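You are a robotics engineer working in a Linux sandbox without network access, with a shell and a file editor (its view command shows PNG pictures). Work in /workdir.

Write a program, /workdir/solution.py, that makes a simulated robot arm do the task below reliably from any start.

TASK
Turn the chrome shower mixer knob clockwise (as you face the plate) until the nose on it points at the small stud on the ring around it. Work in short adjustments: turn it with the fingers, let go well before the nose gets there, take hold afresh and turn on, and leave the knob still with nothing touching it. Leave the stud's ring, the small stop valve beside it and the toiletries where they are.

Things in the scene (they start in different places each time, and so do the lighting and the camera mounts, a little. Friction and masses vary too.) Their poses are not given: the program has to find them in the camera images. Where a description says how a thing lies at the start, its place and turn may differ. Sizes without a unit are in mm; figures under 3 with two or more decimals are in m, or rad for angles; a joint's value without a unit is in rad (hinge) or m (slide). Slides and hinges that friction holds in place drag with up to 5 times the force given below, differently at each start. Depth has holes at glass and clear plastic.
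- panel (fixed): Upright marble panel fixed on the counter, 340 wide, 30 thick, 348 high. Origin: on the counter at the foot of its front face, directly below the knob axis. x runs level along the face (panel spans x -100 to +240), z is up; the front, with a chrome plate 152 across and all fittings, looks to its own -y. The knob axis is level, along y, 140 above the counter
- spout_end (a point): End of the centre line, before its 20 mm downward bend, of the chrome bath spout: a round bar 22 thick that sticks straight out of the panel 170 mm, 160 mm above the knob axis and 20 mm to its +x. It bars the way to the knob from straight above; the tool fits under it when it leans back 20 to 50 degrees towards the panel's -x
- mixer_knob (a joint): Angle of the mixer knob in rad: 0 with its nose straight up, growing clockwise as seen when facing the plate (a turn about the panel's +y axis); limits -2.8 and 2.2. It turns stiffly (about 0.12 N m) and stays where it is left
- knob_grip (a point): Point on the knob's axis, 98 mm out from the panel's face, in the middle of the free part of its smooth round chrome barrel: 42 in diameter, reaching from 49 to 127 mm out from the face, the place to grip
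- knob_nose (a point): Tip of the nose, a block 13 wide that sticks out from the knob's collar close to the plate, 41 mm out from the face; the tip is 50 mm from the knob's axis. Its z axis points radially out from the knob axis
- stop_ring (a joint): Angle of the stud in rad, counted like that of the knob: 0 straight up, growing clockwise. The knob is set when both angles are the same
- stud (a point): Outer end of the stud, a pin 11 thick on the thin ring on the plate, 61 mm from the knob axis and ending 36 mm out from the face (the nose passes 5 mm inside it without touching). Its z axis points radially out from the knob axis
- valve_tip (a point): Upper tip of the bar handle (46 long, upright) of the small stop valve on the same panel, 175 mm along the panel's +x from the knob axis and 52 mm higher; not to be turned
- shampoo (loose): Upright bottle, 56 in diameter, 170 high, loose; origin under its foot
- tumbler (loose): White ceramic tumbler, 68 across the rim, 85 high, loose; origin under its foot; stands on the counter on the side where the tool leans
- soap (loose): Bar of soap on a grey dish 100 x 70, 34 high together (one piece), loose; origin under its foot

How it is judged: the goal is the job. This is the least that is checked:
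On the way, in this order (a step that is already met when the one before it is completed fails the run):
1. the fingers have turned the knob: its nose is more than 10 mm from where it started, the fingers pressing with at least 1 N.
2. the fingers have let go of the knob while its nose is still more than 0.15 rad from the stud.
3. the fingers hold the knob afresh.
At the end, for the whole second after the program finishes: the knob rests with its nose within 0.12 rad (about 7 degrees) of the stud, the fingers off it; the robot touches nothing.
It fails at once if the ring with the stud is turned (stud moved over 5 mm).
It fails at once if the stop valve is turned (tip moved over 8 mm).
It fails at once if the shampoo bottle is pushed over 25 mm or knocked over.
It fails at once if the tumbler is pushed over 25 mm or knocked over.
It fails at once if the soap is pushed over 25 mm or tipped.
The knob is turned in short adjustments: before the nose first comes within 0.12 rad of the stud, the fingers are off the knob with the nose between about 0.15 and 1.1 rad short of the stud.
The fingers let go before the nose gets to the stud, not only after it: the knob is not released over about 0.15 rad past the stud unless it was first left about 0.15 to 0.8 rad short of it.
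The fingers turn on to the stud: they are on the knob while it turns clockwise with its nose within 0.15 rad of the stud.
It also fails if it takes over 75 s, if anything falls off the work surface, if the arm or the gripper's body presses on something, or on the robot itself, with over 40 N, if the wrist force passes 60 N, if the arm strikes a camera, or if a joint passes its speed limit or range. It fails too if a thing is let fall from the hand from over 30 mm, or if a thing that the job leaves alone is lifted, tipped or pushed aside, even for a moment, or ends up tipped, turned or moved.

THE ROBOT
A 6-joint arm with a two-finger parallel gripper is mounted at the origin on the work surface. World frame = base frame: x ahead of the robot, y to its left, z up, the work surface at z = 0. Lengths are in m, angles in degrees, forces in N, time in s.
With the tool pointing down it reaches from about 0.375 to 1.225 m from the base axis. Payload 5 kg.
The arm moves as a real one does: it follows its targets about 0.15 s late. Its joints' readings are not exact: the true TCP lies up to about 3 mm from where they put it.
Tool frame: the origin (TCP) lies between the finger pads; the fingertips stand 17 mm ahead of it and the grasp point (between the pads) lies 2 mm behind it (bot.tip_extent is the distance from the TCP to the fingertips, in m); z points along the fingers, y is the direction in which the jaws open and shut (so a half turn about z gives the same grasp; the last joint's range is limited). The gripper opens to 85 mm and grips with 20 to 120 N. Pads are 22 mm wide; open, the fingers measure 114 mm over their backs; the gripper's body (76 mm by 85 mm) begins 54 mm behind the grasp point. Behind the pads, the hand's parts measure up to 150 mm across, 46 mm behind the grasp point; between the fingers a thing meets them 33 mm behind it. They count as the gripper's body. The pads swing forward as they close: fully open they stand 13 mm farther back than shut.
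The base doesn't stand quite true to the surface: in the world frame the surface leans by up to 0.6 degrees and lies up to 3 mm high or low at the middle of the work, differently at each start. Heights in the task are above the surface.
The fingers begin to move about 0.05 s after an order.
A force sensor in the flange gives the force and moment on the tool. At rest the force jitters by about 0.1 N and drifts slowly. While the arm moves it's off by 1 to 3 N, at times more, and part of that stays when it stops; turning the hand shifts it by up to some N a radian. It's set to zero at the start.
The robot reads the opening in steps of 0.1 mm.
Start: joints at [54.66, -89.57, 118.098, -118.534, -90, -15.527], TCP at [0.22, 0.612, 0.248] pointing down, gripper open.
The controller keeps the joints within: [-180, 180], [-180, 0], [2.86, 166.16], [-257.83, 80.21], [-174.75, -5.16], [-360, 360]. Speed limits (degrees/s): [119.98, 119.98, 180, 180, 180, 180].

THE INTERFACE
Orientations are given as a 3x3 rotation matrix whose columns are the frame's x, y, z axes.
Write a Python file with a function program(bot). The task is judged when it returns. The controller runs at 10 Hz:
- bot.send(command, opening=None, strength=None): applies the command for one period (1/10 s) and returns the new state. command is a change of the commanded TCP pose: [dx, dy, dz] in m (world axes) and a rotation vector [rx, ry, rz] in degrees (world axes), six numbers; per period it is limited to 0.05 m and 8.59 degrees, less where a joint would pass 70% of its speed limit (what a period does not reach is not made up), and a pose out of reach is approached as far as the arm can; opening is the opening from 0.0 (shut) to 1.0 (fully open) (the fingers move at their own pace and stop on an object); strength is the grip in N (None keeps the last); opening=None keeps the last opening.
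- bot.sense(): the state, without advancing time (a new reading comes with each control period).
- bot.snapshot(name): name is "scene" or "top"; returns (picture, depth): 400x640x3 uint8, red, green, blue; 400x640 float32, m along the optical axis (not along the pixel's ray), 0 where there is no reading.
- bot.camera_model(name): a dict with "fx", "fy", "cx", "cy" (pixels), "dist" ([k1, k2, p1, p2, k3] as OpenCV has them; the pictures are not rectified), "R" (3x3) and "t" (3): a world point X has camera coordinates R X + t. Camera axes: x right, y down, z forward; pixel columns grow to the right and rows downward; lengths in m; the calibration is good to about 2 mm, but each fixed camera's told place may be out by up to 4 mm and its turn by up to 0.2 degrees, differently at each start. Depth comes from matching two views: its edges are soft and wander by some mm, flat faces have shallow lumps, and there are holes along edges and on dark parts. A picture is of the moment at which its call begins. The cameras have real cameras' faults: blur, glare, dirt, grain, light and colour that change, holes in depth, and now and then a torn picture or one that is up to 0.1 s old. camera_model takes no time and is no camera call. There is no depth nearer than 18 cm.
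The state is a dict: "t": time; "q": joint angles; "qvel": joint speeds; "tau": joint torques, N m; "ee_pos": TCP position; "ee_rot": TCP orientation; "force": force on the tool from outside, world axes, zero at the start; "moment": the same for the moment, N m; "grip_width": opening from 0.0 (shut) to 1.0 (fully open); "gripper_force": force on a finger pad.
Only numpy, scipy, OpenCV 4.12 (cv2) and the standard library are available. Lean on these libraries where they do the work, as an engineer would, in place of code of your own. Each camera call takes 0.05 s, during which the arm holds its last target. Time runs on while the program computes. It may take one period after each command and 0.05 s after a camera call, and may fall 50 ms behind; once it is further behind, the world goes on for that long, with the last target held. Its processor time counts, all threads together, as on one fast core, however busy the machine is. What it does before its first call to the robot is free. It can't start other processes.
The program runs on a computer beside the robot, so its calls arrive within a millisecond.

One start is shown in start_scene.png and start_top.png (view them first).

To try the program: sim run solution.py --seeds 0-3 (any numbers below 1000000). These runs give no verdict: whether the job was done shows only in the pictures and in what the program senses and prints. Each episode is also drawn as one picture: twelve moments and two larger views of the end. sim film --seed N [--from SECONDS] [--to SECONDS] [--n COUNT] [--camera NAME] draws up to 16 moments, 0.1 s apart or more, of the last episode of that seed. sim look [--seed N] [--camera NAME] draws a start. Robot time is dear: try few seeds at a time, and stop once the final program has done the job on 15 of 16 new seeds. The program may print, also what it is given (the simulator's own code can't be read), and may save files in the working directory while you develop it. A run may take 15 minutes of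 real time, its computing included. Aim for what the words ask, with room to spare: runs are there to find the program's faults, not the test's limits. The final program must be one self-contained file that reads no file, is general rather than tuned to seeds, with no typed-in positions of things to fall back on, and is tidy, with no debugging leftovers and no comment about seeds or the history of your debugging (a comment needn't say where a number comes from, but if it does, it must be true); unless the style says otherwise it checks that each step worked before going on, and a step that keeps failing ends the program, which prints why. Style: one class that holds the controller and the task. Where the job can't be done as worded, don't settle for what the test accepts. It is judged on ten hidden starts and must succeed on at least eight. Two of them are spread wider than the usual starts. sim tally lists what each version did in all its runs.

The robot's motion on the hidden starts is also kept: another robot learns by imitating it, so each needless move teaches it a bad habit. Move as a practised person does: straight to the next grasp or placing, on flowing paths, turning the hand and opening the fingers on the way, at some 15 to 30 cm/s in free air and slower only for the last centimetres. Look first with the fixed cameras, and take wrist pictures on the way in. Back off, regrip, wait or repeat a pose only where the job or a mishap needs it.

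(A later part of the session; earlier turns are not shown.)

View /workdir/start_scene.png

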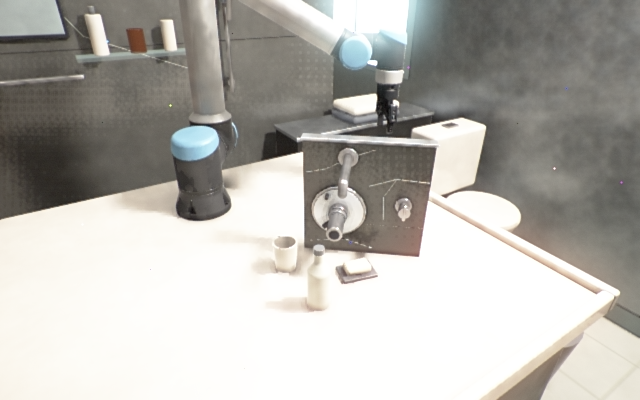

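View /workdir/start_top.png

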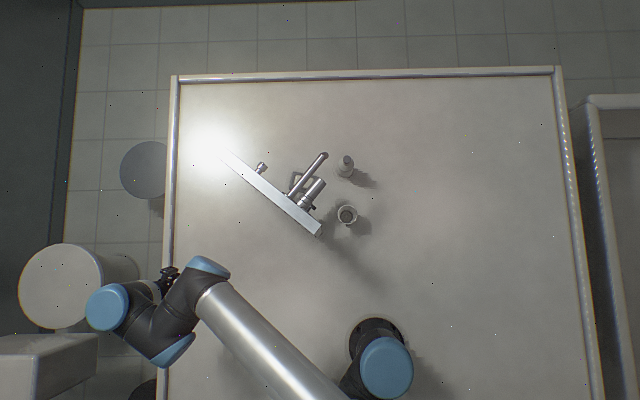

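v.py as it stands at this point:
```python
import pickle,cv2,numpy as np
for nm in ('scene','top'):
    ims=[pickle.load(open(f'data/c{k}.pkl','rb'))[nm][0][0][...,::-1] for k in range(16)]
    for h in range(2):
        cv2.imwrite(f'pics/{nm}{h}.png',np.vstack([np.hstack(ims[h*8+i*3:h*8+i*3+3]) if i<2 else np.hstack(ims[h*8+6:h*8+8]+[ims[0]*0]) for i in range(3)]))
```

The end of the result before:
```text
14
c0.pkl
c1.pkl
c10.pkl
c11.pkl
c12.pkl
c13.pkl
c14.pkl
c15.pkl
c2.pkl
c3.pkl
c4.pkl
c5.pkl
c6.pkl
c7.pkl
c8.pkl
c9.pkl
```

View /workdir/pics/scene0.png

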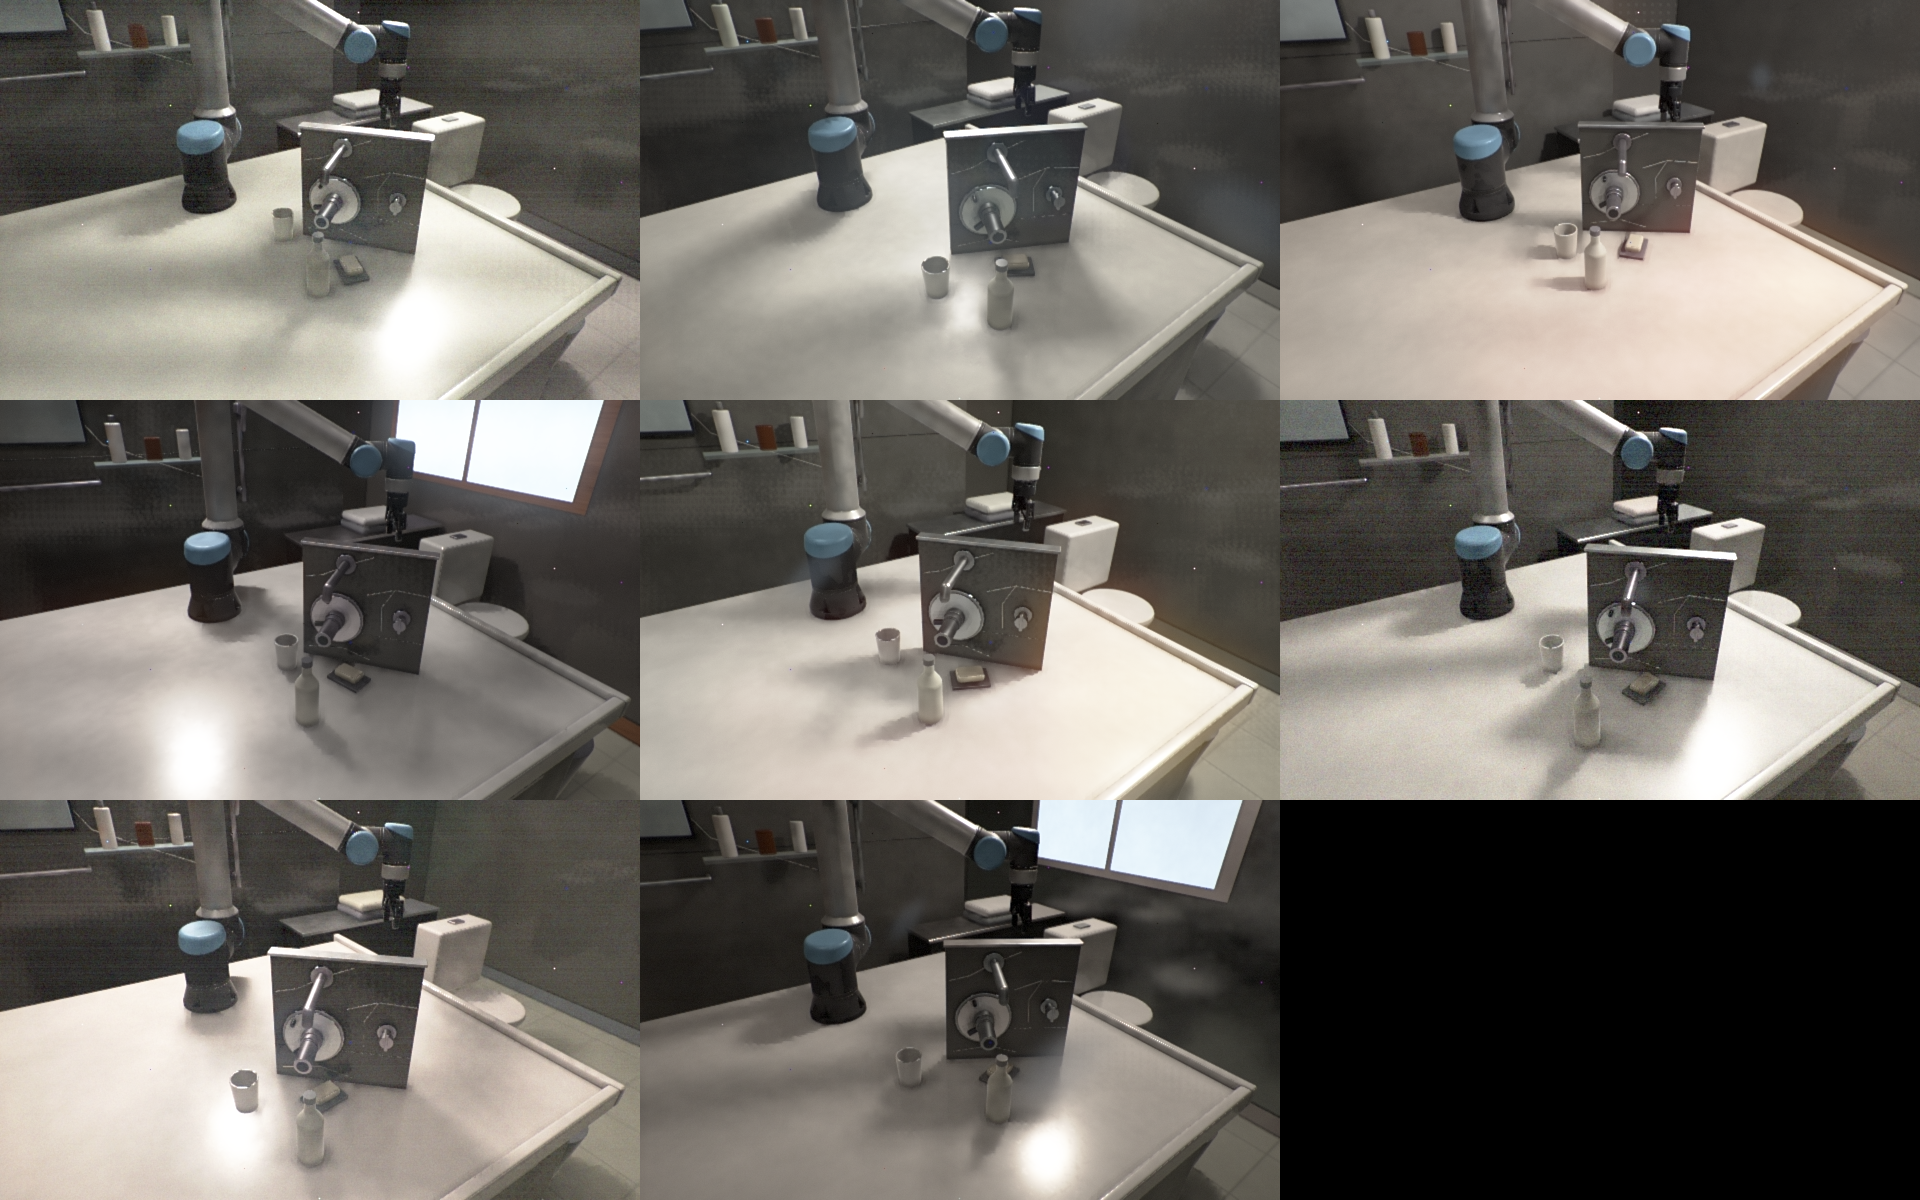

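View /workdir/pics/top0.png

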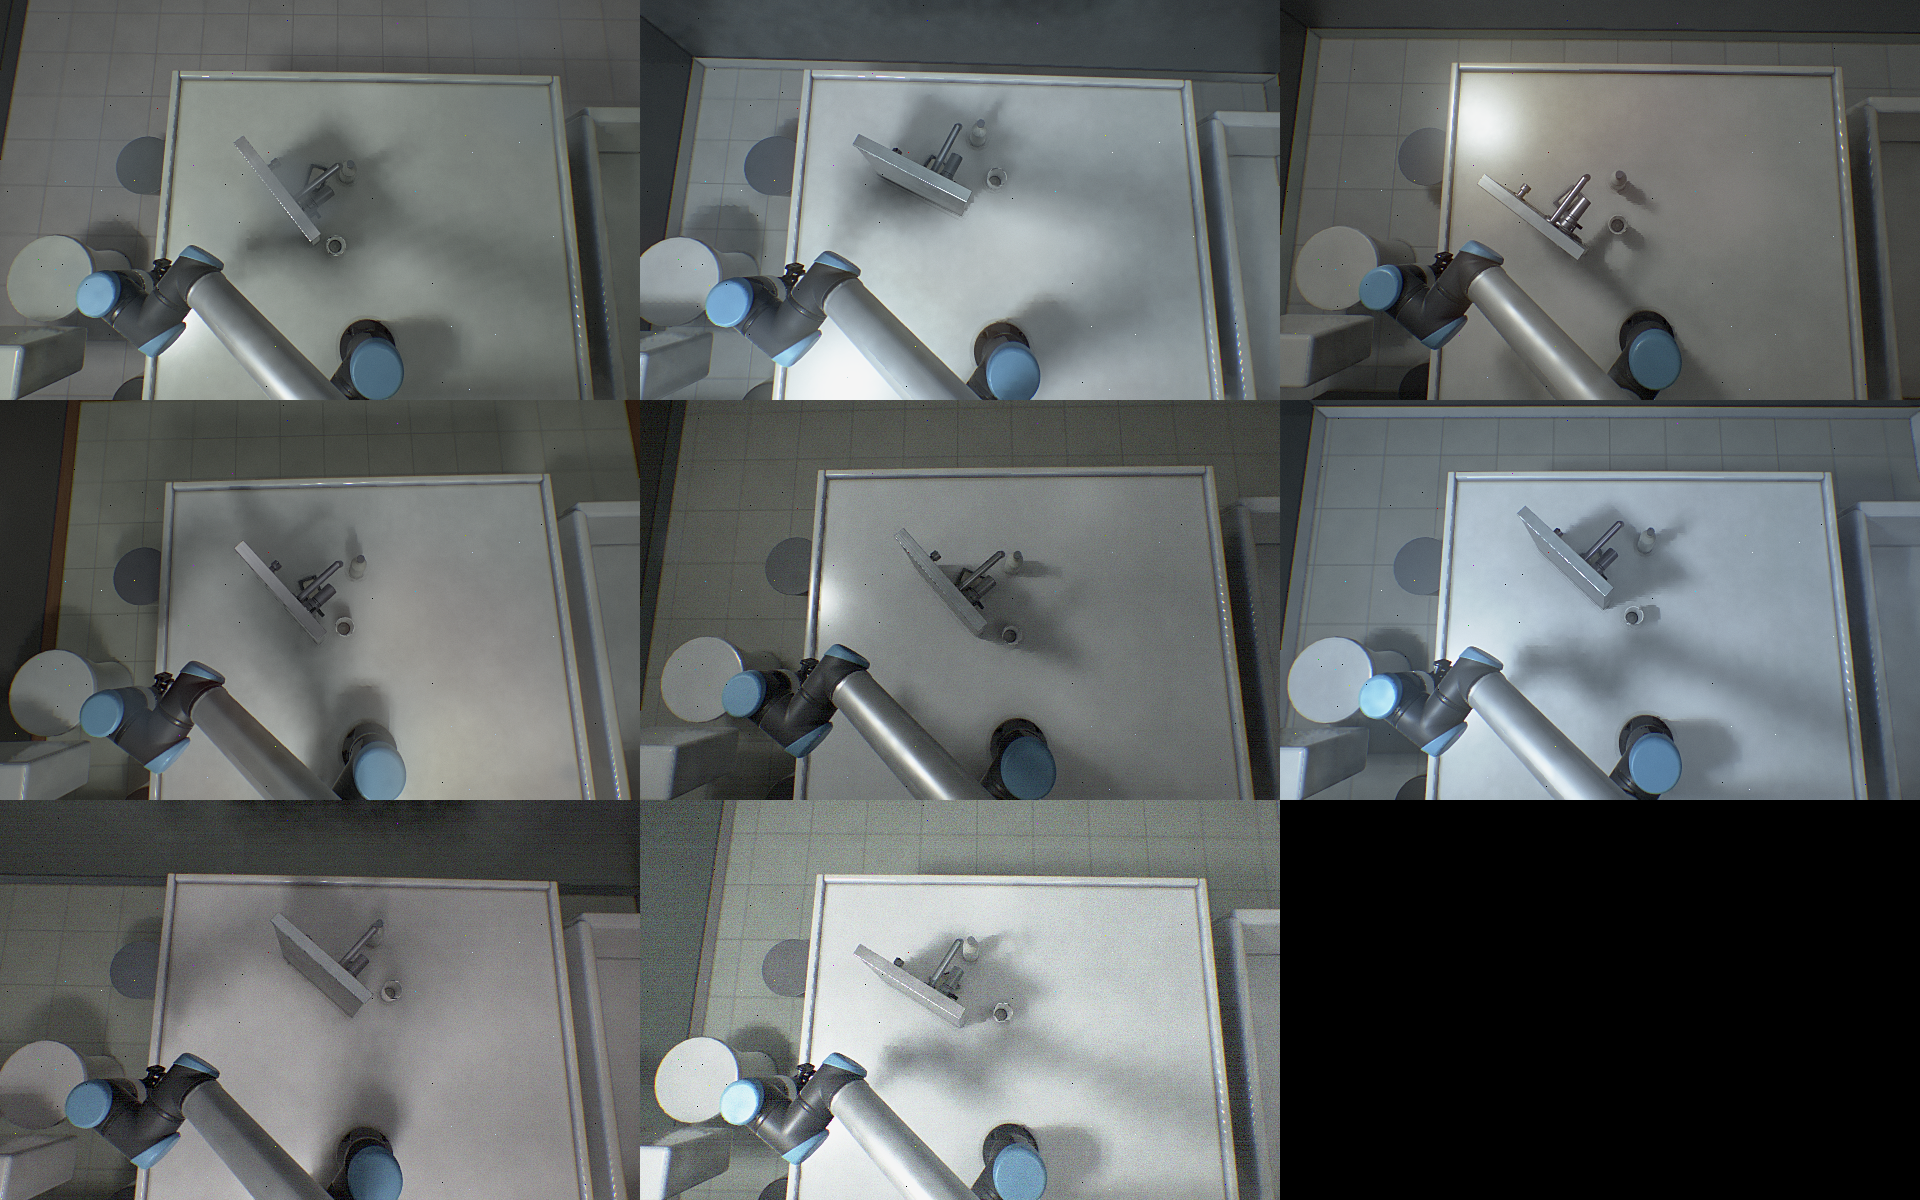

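```bash
cd /workdir; cat > per.py <<'E'
import pickle,cv2,numpy as np
def load(k): return pickle.load(open(f'data/c{k}.pkl','rb'))
def cloud(depth,cam):
    K=np.array([[cam['fx'],0,cam['cx']],[0,cam['fy'],cam['cy']],[0,0,1]])
    u,v=np.meshgrid(np.arange(640.),np.arange(400.))
    r=cv2.undistortPoints(np.stack([u,v],-1).reshape(-1,1,2),K,cam['dist']).reshape(400,640,2)
    P=np.dstack([r,np.ones((400,640))])*depth[...,None]
    return (P-cam['t'])@cam['R']
E
cat > v.py <<'E'
from per import *
C=[(334,201),(347,211),(333,192),(337,217),(317,215),(345,227),(313,236),(343,218)]
rows=[];rows2=[]
for k in range(8):
    d=load(k); x,y=C[k]
    im=np.mean([s[0] for s in d['scene']],0).astype(np.uint8)[y-45:y+45,x-45:x+45,::-1]
    dp=d['scene'][0][1][y-45:y+45,x-45:x+45]
    m=np.median(dp[dp>0])
    c=cv2.applyColorMap(np.clip((dp-m+.15)/.22*255,0,255).astype(np.uint8),cv2.COLORMAP_TURBO);c[dp==0]=0
    rows.append(np.vstack([cv2.resize(im,None,fx=5,fy=5,interpolation=cv2.INTER_CUBIC),cv2.resize(c,None,fx=5,fy=5,interpolation=0)]))
cv2.imwrite('pics/z.png',np.vstack([np.hstack(rows[:4]),np.hstack(rows[4:])]))
o=[]
for k in (0,2):
  d=load(k);r=[]
  for n in('scene','top'):
    dp=d[n][0][1];P=cloud(dp,d[n+'_cam'])
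    c=cv2.applyColorMap(np.clip((P[...,2]+.02)/.4*255,0,255).astype(np.uint8),cv2.COLORMAP_TURBO);c[dp==0]=0
    r.append(cv2.resize(c,None,fx=1.5,fy=1.5,interpolation=0))
  o.append(np.hstack(r))
cv2.imwrite('pics/d.png',np.vstack(o))
E
python3 v.py
```

View /workdir/pics/z.png

View /workdir/pics/d.png

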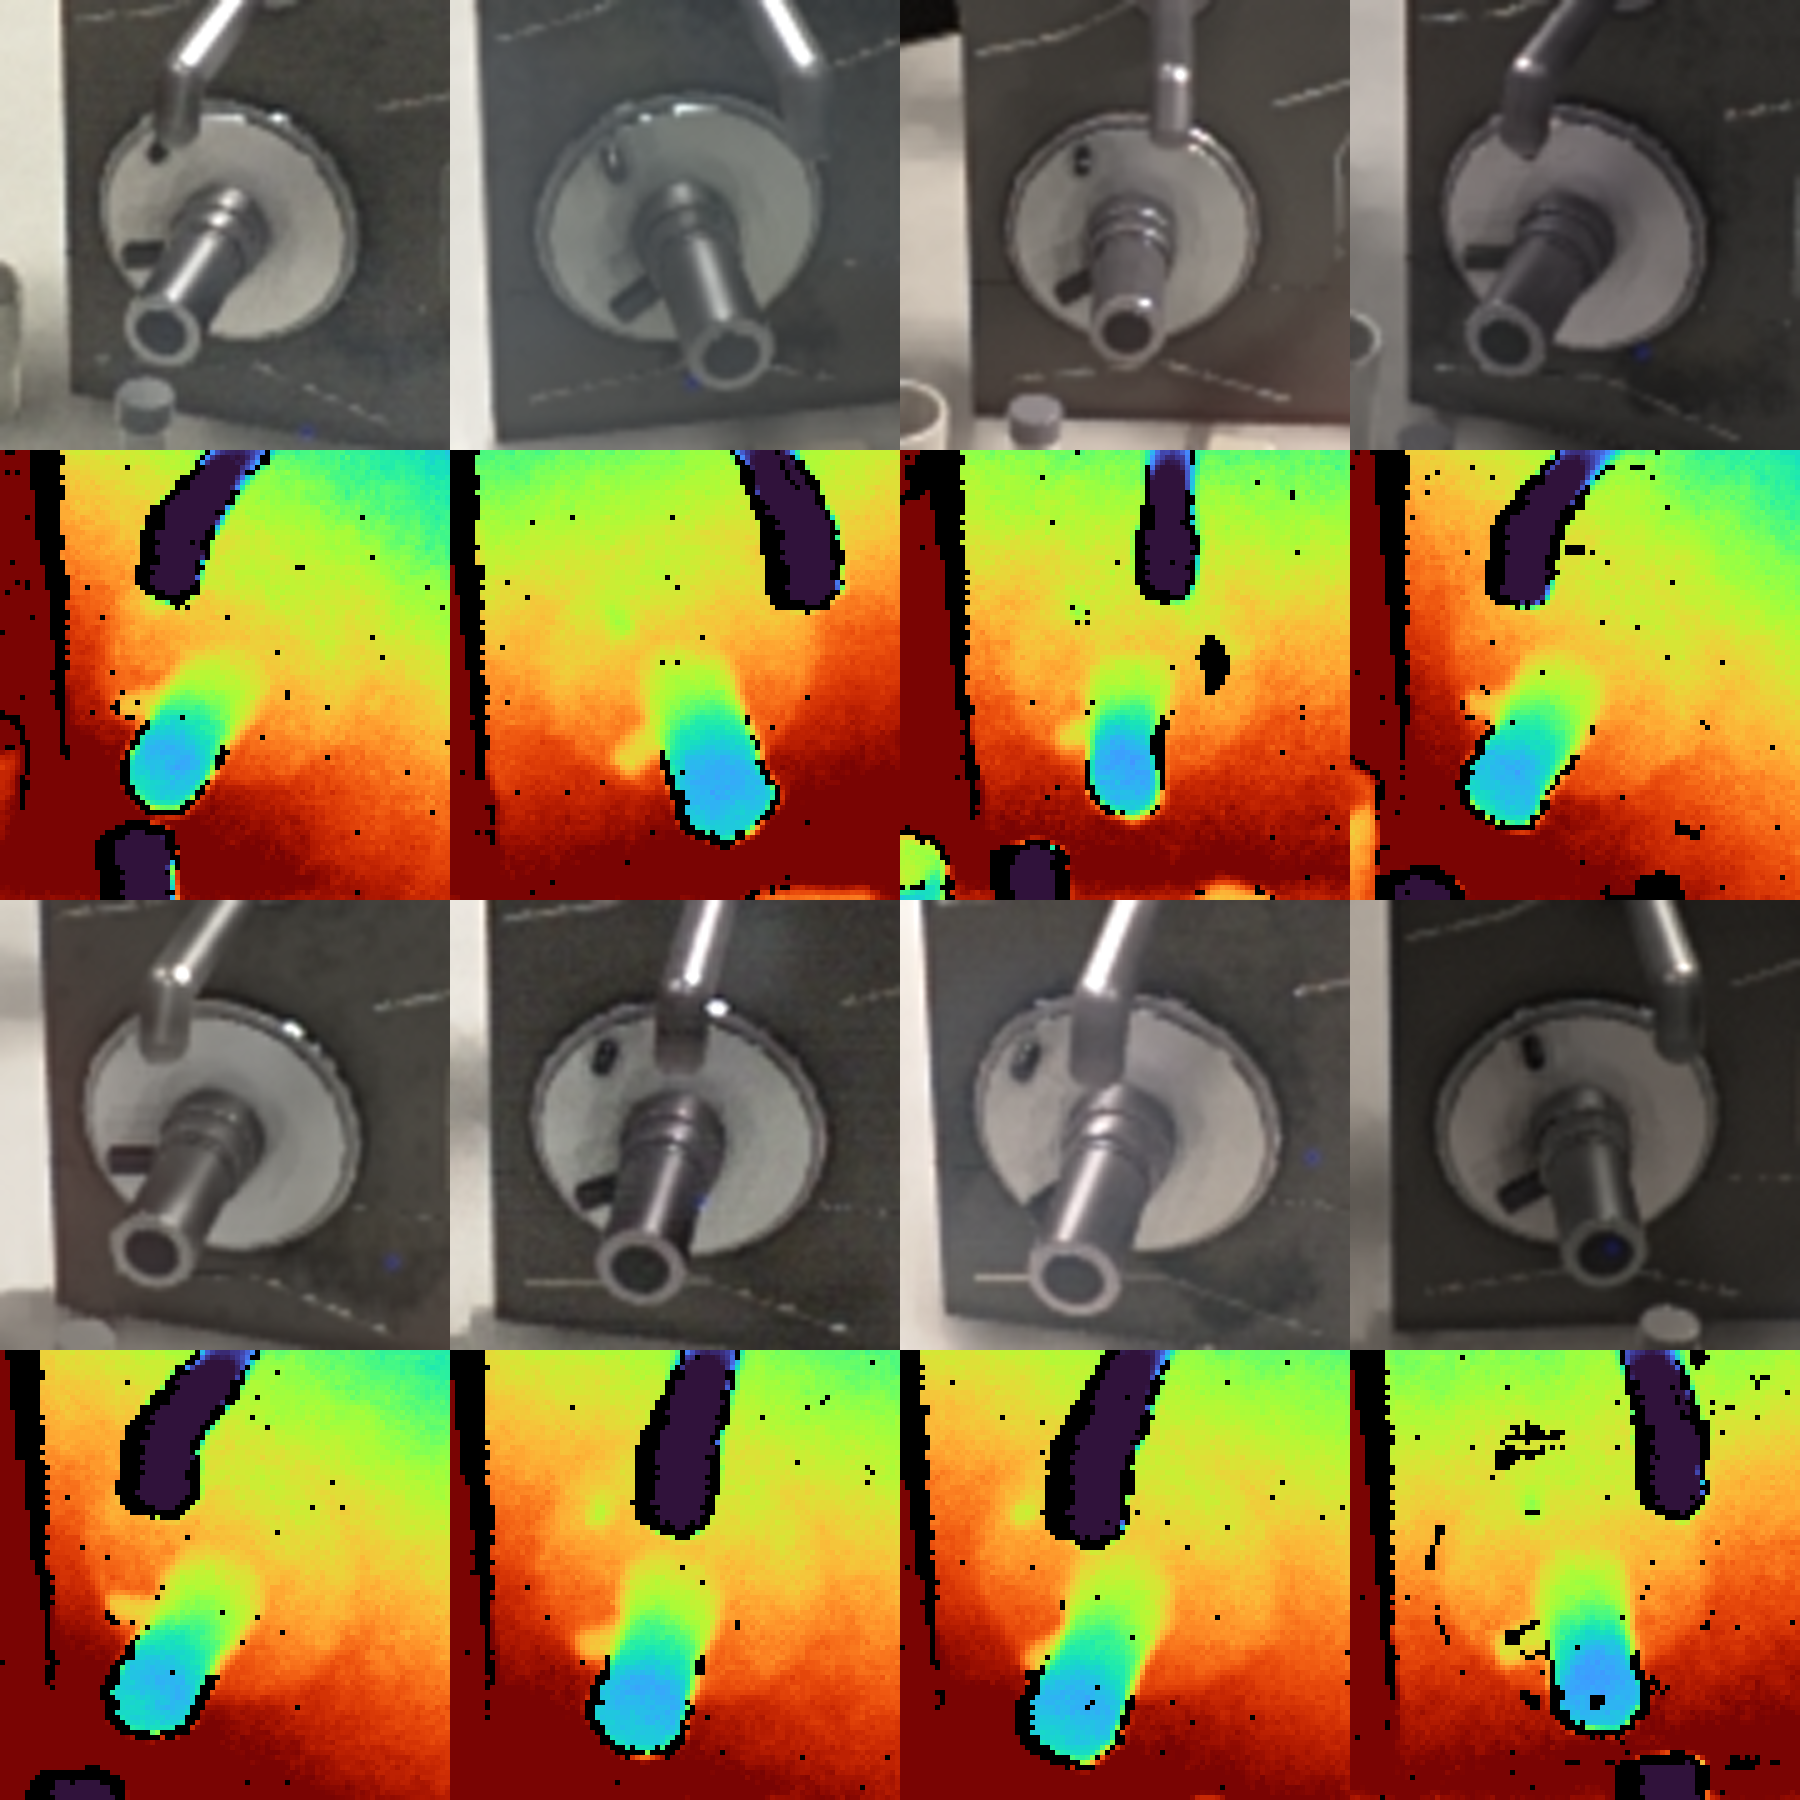

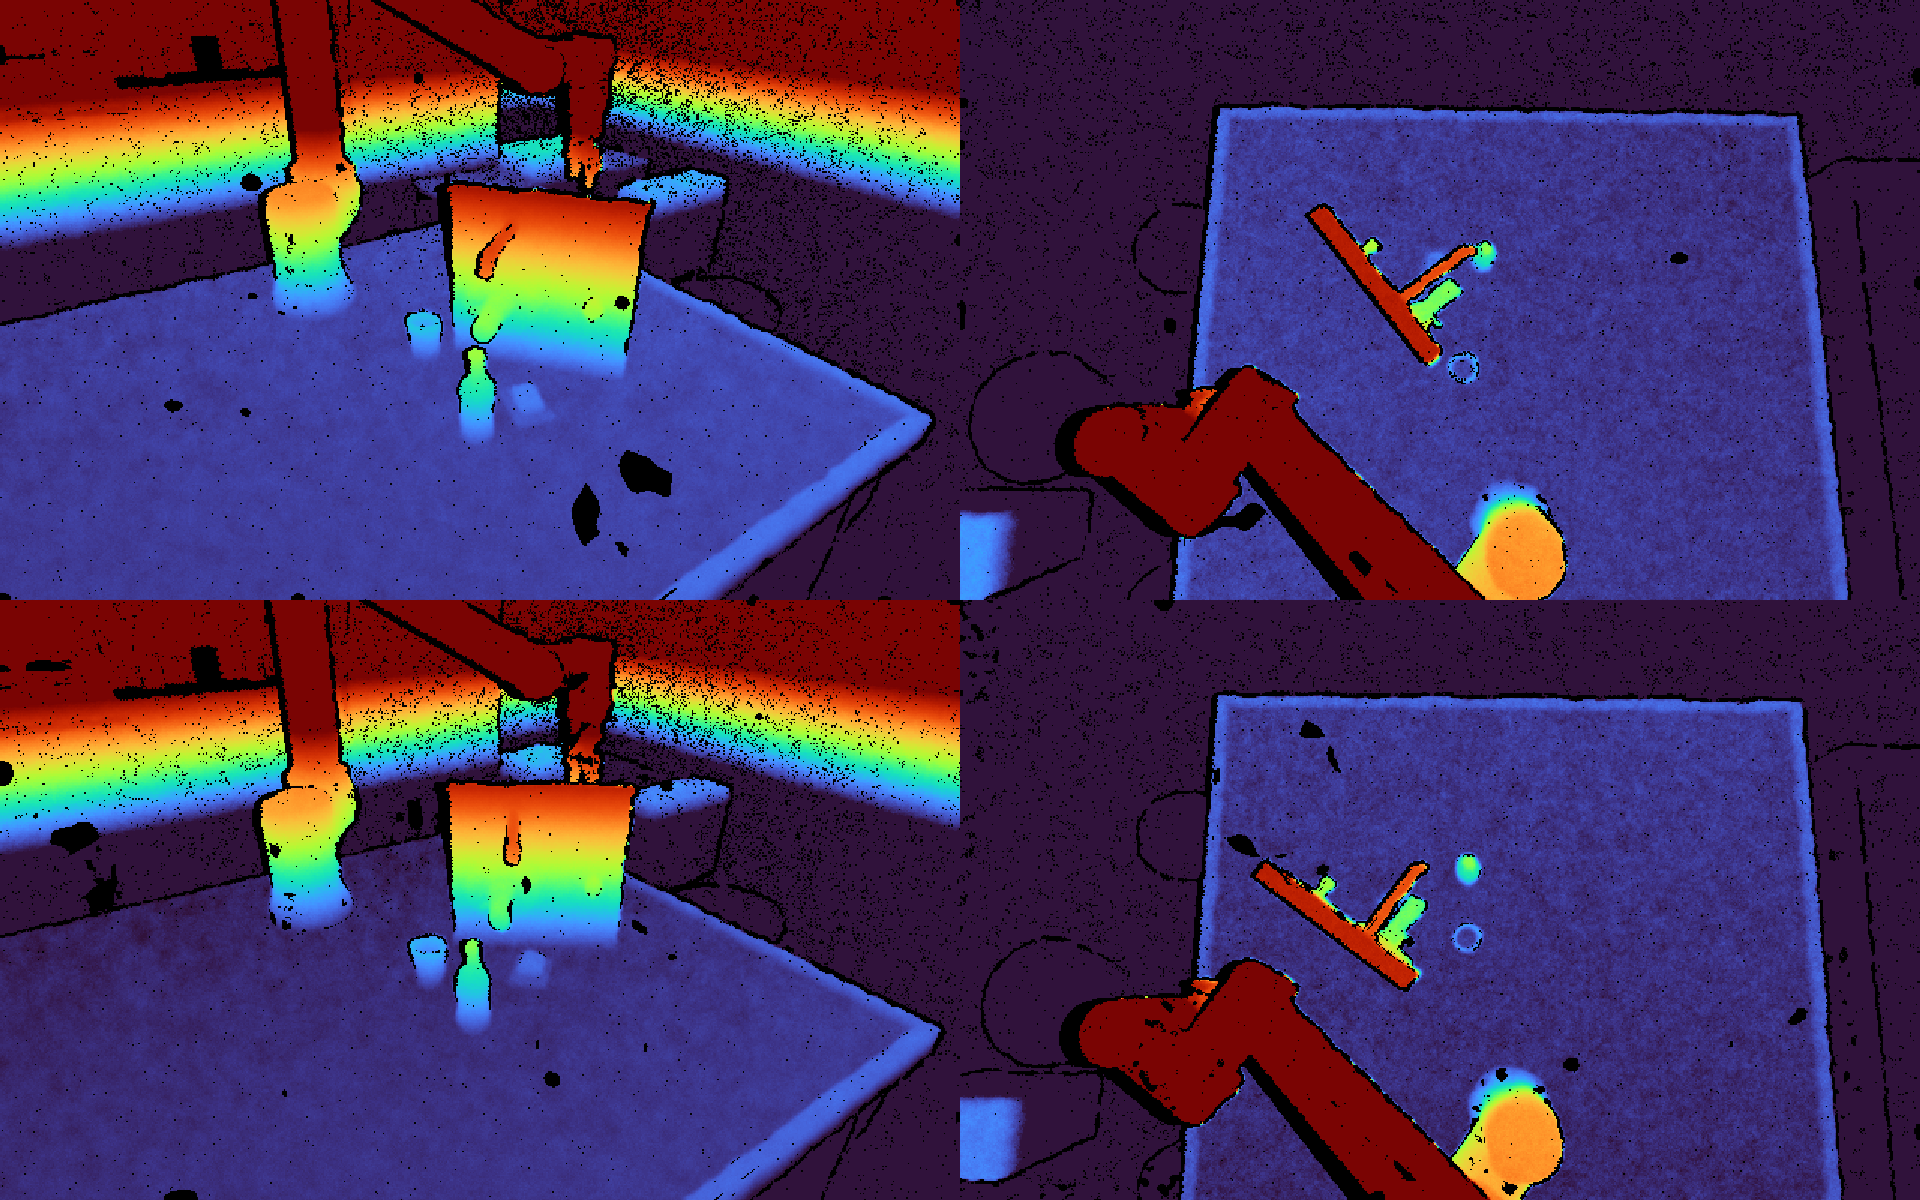

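```bash
cd /workdir; cat >> per.py <<'E'
def proj(X,cam):
    X=np.asarray(X,float);s=X.shape
    c=X.reshape(-1,3)@cam['R'].T+cam['t'];x=c[:,0]/c[:,2];y=c[:,1]/c[:,2]
    k1,k2,p1,p2,k3=cam['dist'];r=x*x+y*y;f=1+r*(k1+r*(k2+r*k3))
    u=cam['fx']*(x*f+2*p1*x*y+p2*(r+2*x*x))+cam['cx'];v=cam['fy']*(y*f+p1*(r+2*y*y)+2*p2*x*y)+cam['cy']
    return np.stack([u,v],-1).reshape(s[:-1]+(2,))
def mdepth(fr):
    D=np.array([f[1] for f in fr]);n=(D>0).sum(0)
    D=np.sort(np.where(D>0,D,np.inf),0)
    i=np.maximum(n-1,0)
    m=.5*(np.take_along_axis(D,(i//2)[None],0)[0]+np.take_along_axis(D,((i+1)//2)[None],0)[0])
    return np.where(n>=len(fr)/2,m,0)
def plane(P,tol,it=4):
    k=np.ones(len(P),bool)
    for _ in range(it):
        c=P[k].mean(0);n=np.linalg.svd(P[k]-c,full_matrices=False)[2][2];k=abs((P-c)@n)<tol
    return c,n,k
def coarse(d):
    dp=mdepth(d['top']);T=cloud(dp,d['top_cam'])
    m=((abs(T[...,2]-.348)<.015)&(dp>0)).astype(np.uint8)
    n,l=cv2.connectedComponents(m);best=None
    for i in range(1,n):
        p=T[l==i][:,:2]
        if len(p)<200: continue
        c=p.mean(0);u=np.linalg.svd(p-c,full_matrices=False)[2][0];a=(p-c)@u;b=(p-c)@[-u[1],u[0]]
        e=abs(np.ptp(a)-.34)+abs(np.ptp(b)-.03)
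        if best is None or e<best[0]: best=(e,c+u*(a.max()+a.min())/2,u,np.ptp(a),np.ptp(b),np.median(T[l==i][:,2]))
    _,c,u,L,W,h=best
    cam=-d['scene_cam']['R'].T@d['scene_cam']['t']
    y=np.array([-u[1],u[0]])
    if (cam[:2]-c)@y>0:u=-u;y=-y
    R=np.array([[u[0],y[0],0],[u[1],y[1],0],[0,0,1]]);o=np.r_[c-.07*u-.015*y,.14]
    return R,o,(L,W,h),T[dp>0]
E
cat > v.py <<'E'
from per import *
np.set_printoptions(precision=4,suppress=True)
ims=[]
for k in range(16):
    d=load(k);R,o,i,T=coarse(d)
    dp=mdepth(d['scene']);S=cloud(dp,d['scene_cam'])[dp>0];L=(S-o)@R
    m=(abs(L[:,1])<.02)&(L[:,0]>-.085)&(L[:,0]<.225)&(L[:,2]>-.12)&(L[:,2]<.19)&(np.hypot(L[:,0],L[:,2])>.085)
    c,n,kk=plane(L[m],.005);n*=np.sign(n[1])
    tb=[]
    for P in (S,T):
        q=P[(abs(P[:,2])<.02)&(np.hypot(*(P[:,:2]-o[:2]).T)<.4)];c2,n2,_=plane(q,.005);n2*=np.sign(n2[2]);tb+=[np.degrees(n2[:2]).round(2),round(1e3*(c2[2]-(o[:2]-c2[:2])@n2[:2]),1)]
    cs=[(-d[n_+'_cam']['R'].T@d[n_+'_cam']['t']-o)@R for n_ in('scene','top')]
    print(k,o,np.degrees(np.arctan2(R[1,0],R[0,0])).round(1),np.array(i),'face',round(c@n*1e3,1),np.degrees(n[[0,2]]).round(2),*tb,cs[0].round(2),cs[1].round(2))
    r=[]
    for nm,w in(('scene',40),('top',32)):
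        x,y=proj(o+R@[0,-.04,0],d[nm+'_cam']).astype(int)
        im=np.mean([s[0] for s in d[nm]],0)[y-w:y+w,x-w:x+w,::-1];im=np.clip(im/np.percentile(im,97)*230,0,255).astype(np.uint8)
        r.append(cv2.resize(im,(400,400),interpolation=cv2.INTER_CUBIC))
    ims.append(np.vstack(r))
for h in range(2):cv2.imwrite(f'pics/z{h}.png',np.vstack([np.hstack(ims[h*8:h*8+4]),np.hstack(ims[h*8+4:h*8+8])]))
E
python3 v.py
```

View /workdir/pics/z0.png

View /workdir/pics/z1.png

```text
0 [0.4453 0.2319 0.14  ] 39.3 [0.3515 0.0396 0.3501] face -3.1 [-0.08  0.37] [ 0.13 -0.45] 8.3 [ 0.16 -0.31] 1.8 [ 0.25 -0.94  0.53] [-0.16  0.03  1.19]
1 [0.5323 0.2274 0.14  ] 64.0 [0.3464 0.0395 0.3463] face -2.6 [-0.1   0.38] [ 0.4  -0.04] -5.1 [ 0.5  -0.15] -0.5 [-0.18 -0.86  0.53] [-0.14  0.18  1.17]
2 [0.3646 0.2868 0.14  ] 54.4 [0.3472 0.036  0.3451] face -0.4 [ 0.06 -0.26] [-0.51 -0.17] -5.2 [-0.45 -0.03] -3.7 [ 0.01 -1.04  0.53] [-0.15 -0.04  1.2 ]
3 [0.4679 0.2137 0.14  ] 41.3 [0.3496 0.0366 0.345 ] face -3.9 [0.16 0.2 ] [0.5  0.19] 9.2 [0.34 0.09] -2.7 [ 0.24 -0.92  0.52] [-0.15  0.05  1.2 ]
4 [0.4656 0.1839 0.14  ] 41.8 [0.3462 0.0385 0.3516] face 2.9 [0.47 0.44] [ 0.05 -0.55] 2.3 [-0.05 -0.47] 4.5 [ 0.22 -0.87  0.53] [-0.15  0.08  1.17]
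5 [0.5585 0.1978 0.14  ] 46.3 [0.3502 0.0374 0.3471] face -2.5 [-0.52  0.21] [ 0.06 -0.4 ] 0.8 [ 0.02 -0.5 ] -0.3 [ 0.1  -0.86  0.53] [-0.21  0.15  1.2 ]
6 [0.5561 0.0997 0.14  ] 49.0 [0.3482 0.0429 0.3472] face -2.7 [-0.08  0.45] [ 0.42 -0.17] 5.0 [0.34 0.02] -0.7 [ 0.14 -0.79  0.53] [-0.12  0.23  1.17]
7 [0.5027 0.2544 0.14  ] 59.7 [0.3496 0.0356 0.3443] face 3.9 [0.13 0.27] [0.4 0.1] 0.6 [0.37 0.3 ] -3.7 [-0.13 -0.9   0.53] [-0.17  0.11  1.18]
8 [0.4548 0.1629 0.14  ] 59.8 [0.3475 0.037  0.3468] face -3.8 [ 0.04 -0.05] [0.08 0.24] -4.0 [0.29 0.14] -1.2 [-0.   -0.91  0.53] [-0.06  0.14  1.2 ]
9 [0.4605 0.1833 0.14  ] 44.9 [0.3498 0.0361 0.3495] face -4.3 [0.11 0.27] [-0.13 -0.5 ] 6.1 [-0.4 -0.4] 2.0 [ 0.16 -0.9   0.51] [-0.15  0.1   1.18]
10 [0.4829 0.1792 0.14  ] 40.2 [0.3469 0.0361 0.3436] face -9.2 [ 0.23 -0.28] [-0.05  0.21] -1.4 [-0.12  0.17] -3.0 [ 0.24 -0.85  0.54] [-0.14  0.1   1.2 ]
11 [0.4308 0.3506 0.14  ] 43.8 [0.3484 0.0362 0.3459] face -9.3 [ 0.19 -0.66] [-0.53  0.34] -3.3 [-0.44  0.15] -2.0 [ 0.14 -1.04  0.52] [-0.21 -0.03  1.17]
12 [0.4923 0.2562 0.14  ] 43.2 [0.3479 0.0399 0.3498] face 1.5 [0.33 0.5 ] [ 0.36 -0.36] 1.1 [ 0.54 -0.36] 2.4 [ 0.16 -0.94  0.51] [-0.21  0.05  1.19]
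13 [0.4997 0.1622 0.14  ] 53.3 [0.3484 0.0367 0.3482] face 3.8 [0.2  0.18] [ 0.31 -0.02] -2.4 [ 0.17 -0.21] -0.3 [ 0.05 -0.85  0.51] [-0.1   0.14  1.2 ]
14 [0.4634 0.2875 0.14  ] 62.1 [0.348  0.0356 0.3458] face -0.0 [ 0.25 -0.4 ] [-0.32 -0.01] 1.4 [-0.29  0.24] -1.6 [-0.17 -0.93  0.55] [-0.16  0.07  1.17]
15 [0.5039 0.2766 0.14  ] 40.2 [0.3528 0.0344 0.3442] face 0.0 [0.1  0.53] [-0.06 -0.6 ] -2.4 [-0.01 -0.46] -5.3 [ 0.15 -0.92  0.5 ] [-0.23  0.01  1.19]
```

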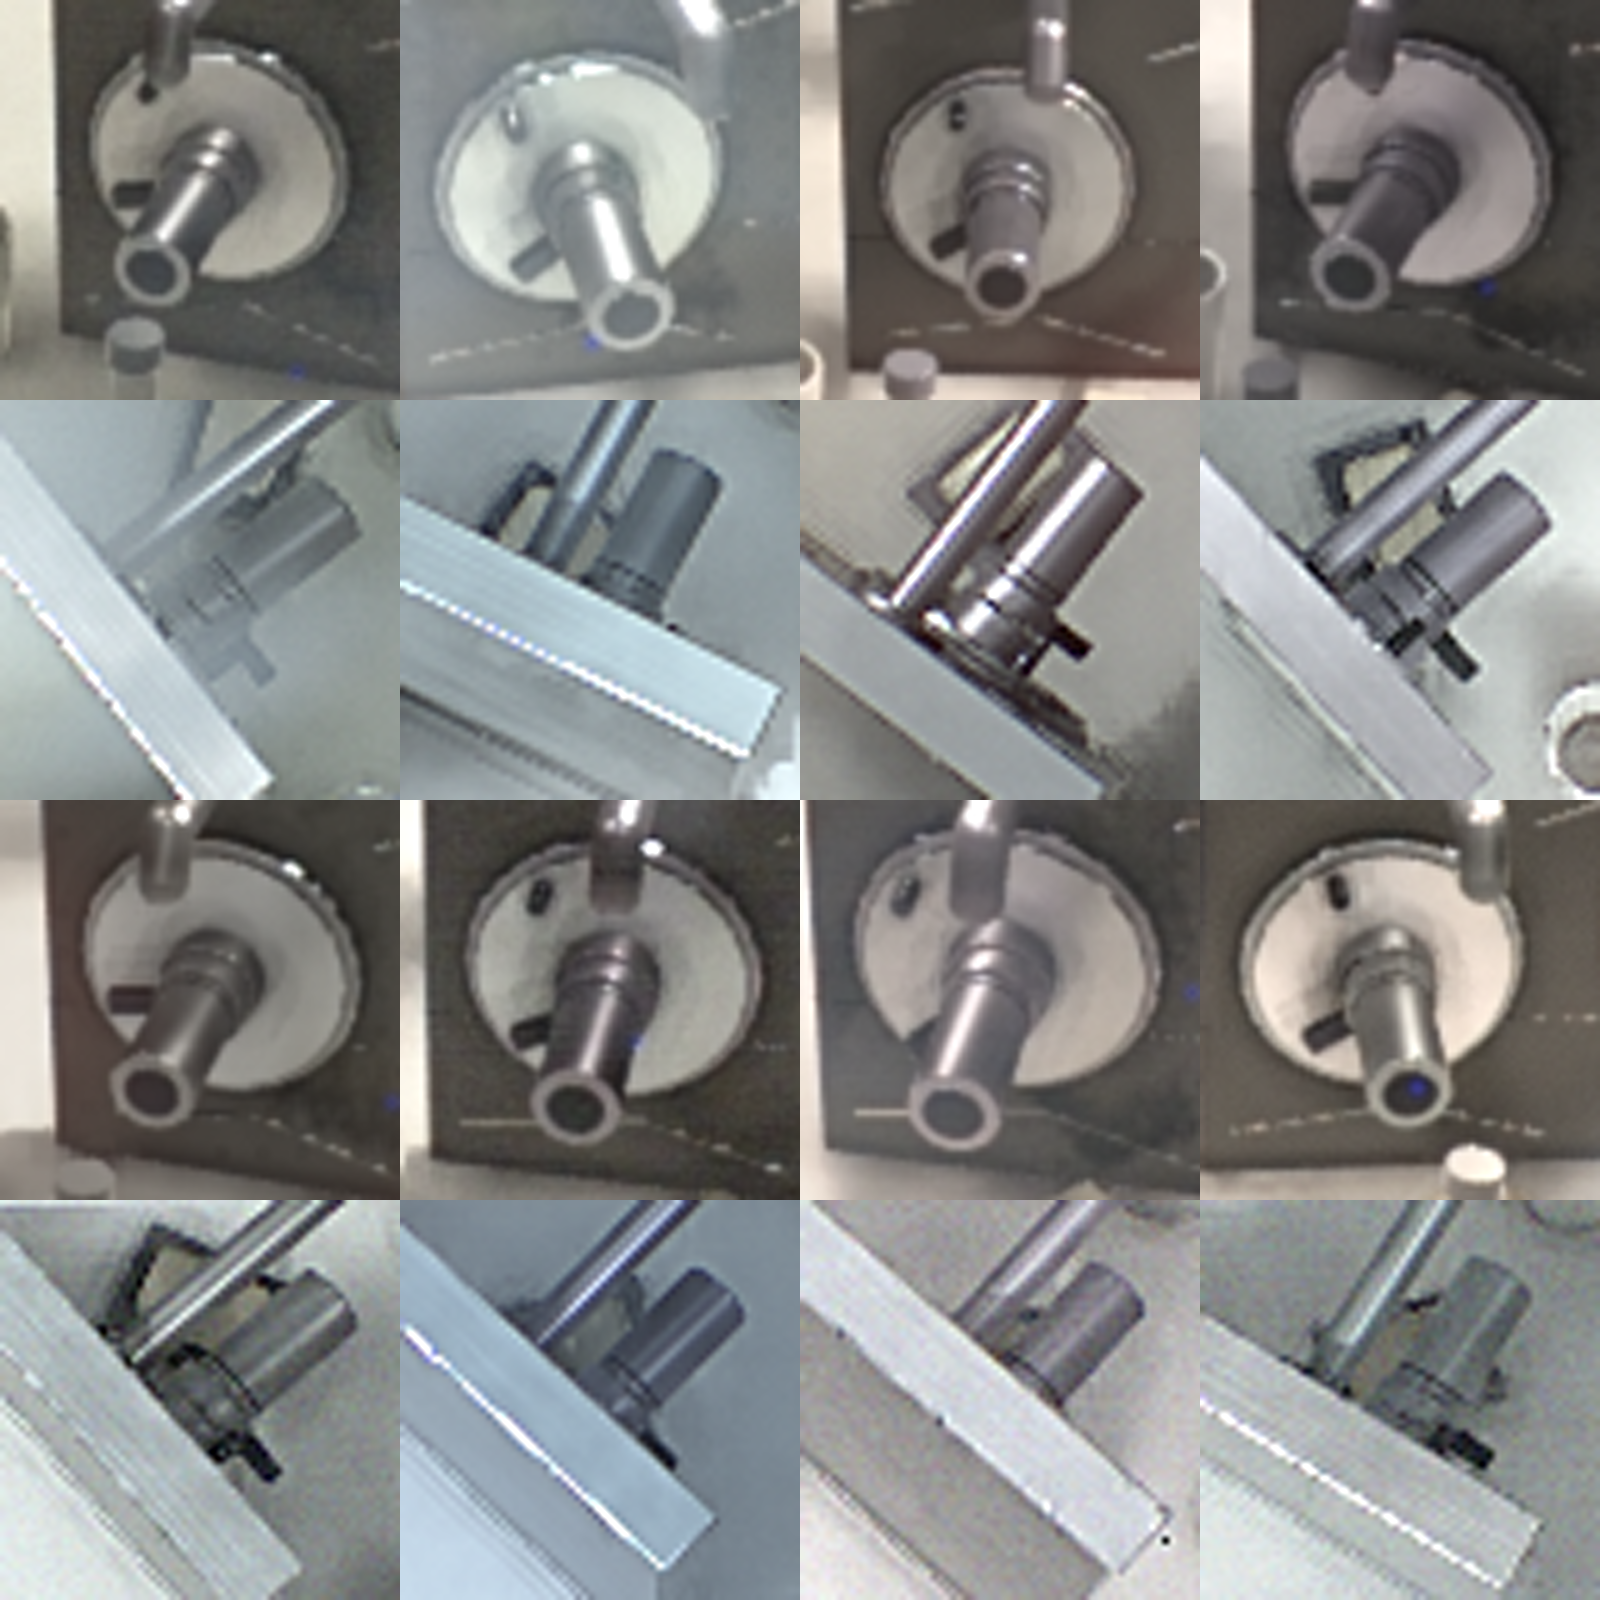

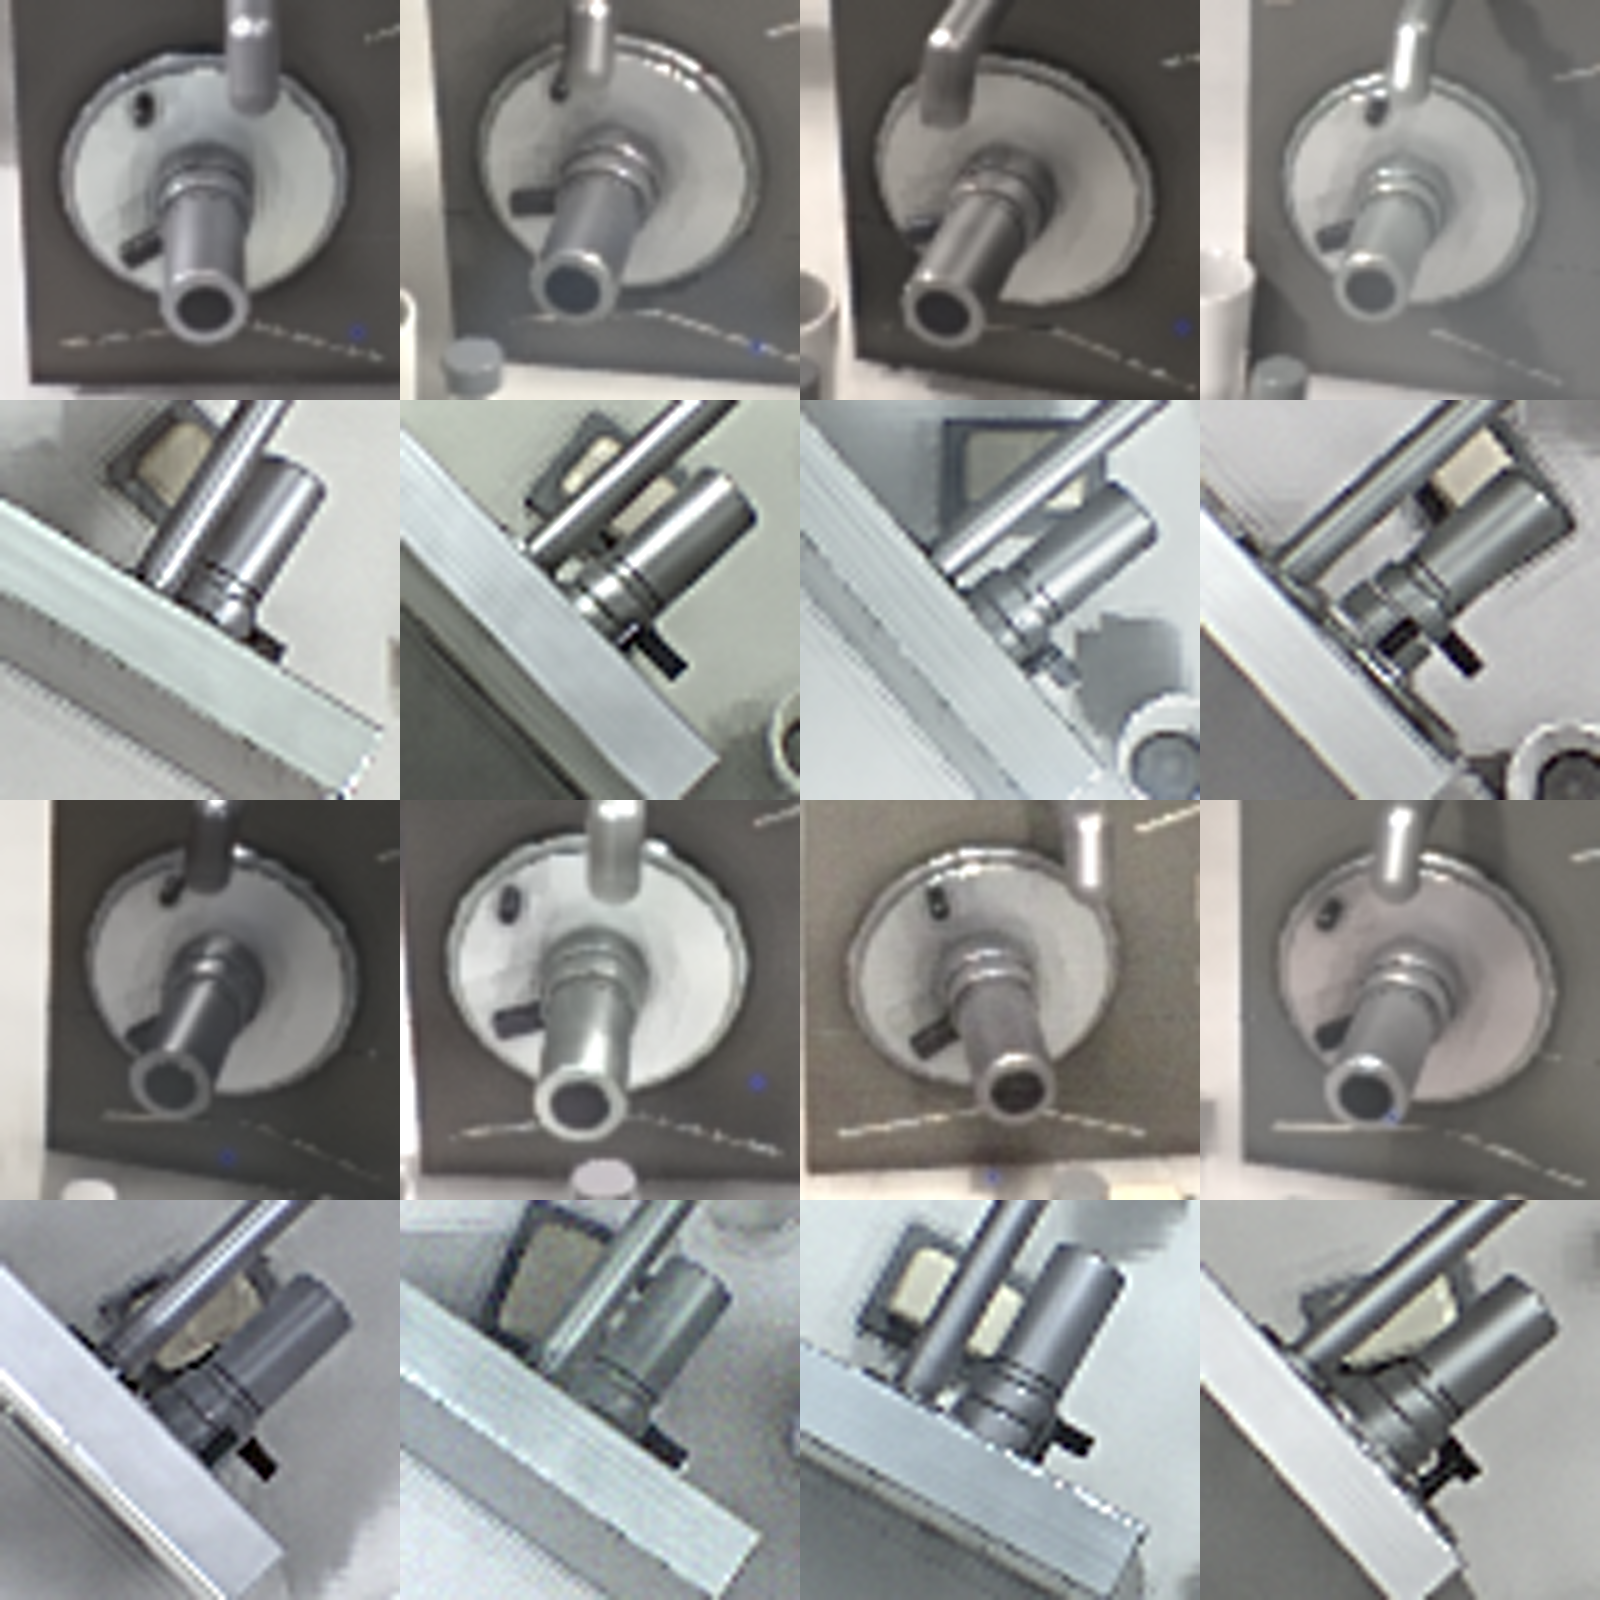

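```bash
cd /workdir; sim look --seed 4; sim look --seed 4 --camera nope; sim film --seed 4 --n 2; ls -la . pics; sim tally
```

```text
picture: /workdir/pics/look_1.png
picture: /workdir/pics/part_0_4.png
.:
total 604
drwxr-xr-x  4 agent agent   4096 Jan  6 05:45 .
drwxr-xr-x 23 root  root    4096 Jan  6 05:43 ..
-rw-r--r--  1 agent agent    380 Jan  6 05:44 cap.py
drwxr-xr-x  2 agent agent   4096 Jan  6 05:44 data
-rw-r--r--  1 agent agent   1974 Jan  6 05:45 per.py
drwxr-xr-x  2 agent agent   4096 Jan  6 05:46 pics
-rw-r--r--  1 agent agent 234881 Jan  1  1970 start_scene.png
-rw-r--r--  1 agent agent 350057 Jan  1  1970 start_top.png
-rw-r--r--  1 agent agent   1258 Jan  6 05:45 v.py

pics:
total 22384
drwxr-xr-x 2 agent agent    4096 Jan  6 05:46 .
drwxr-xr-x 4 agent agent    4096 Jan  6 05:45 ..
-rw-r--r-- 1 agent agent 2074363 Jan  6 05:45 d.png
-rw-r--r-- 1 agent agent  284716 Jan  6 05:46 look_1.png
-rw-r--r-- 1 agent agent  374734 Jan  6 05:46 part_0_4.png
-rw-r--r-- 1 agent agent 2980386 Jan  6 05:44 scene0.png
-rw-r--r-- 1 agent agent 2673674 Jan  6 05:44 scene1.png
-rw-r--r-- 1 agent agent 3575280 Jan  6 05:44 top0.png
-rw-r--r-- 1 agent agent 3325273 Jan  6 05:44 top1.png
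-rw-r--r-- 1 agent agent 2117261 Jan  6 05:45 z.png
-rw-r--r-- 1 agent agent 2720599 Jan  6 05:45 z0.png
-rw-r--r-- 1 agent agent 2770080 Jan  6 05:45 z1.png
version 1, cap.py: 16 runs, on seeds 0-15; peak wrist force 0 N, highest fall 0 mm, largest shift of a thing to be left alone 0 mm
The program as it stands hasn't run.
refused: cameras: scene, top
```

View /workdir/pics/part_0_4.png

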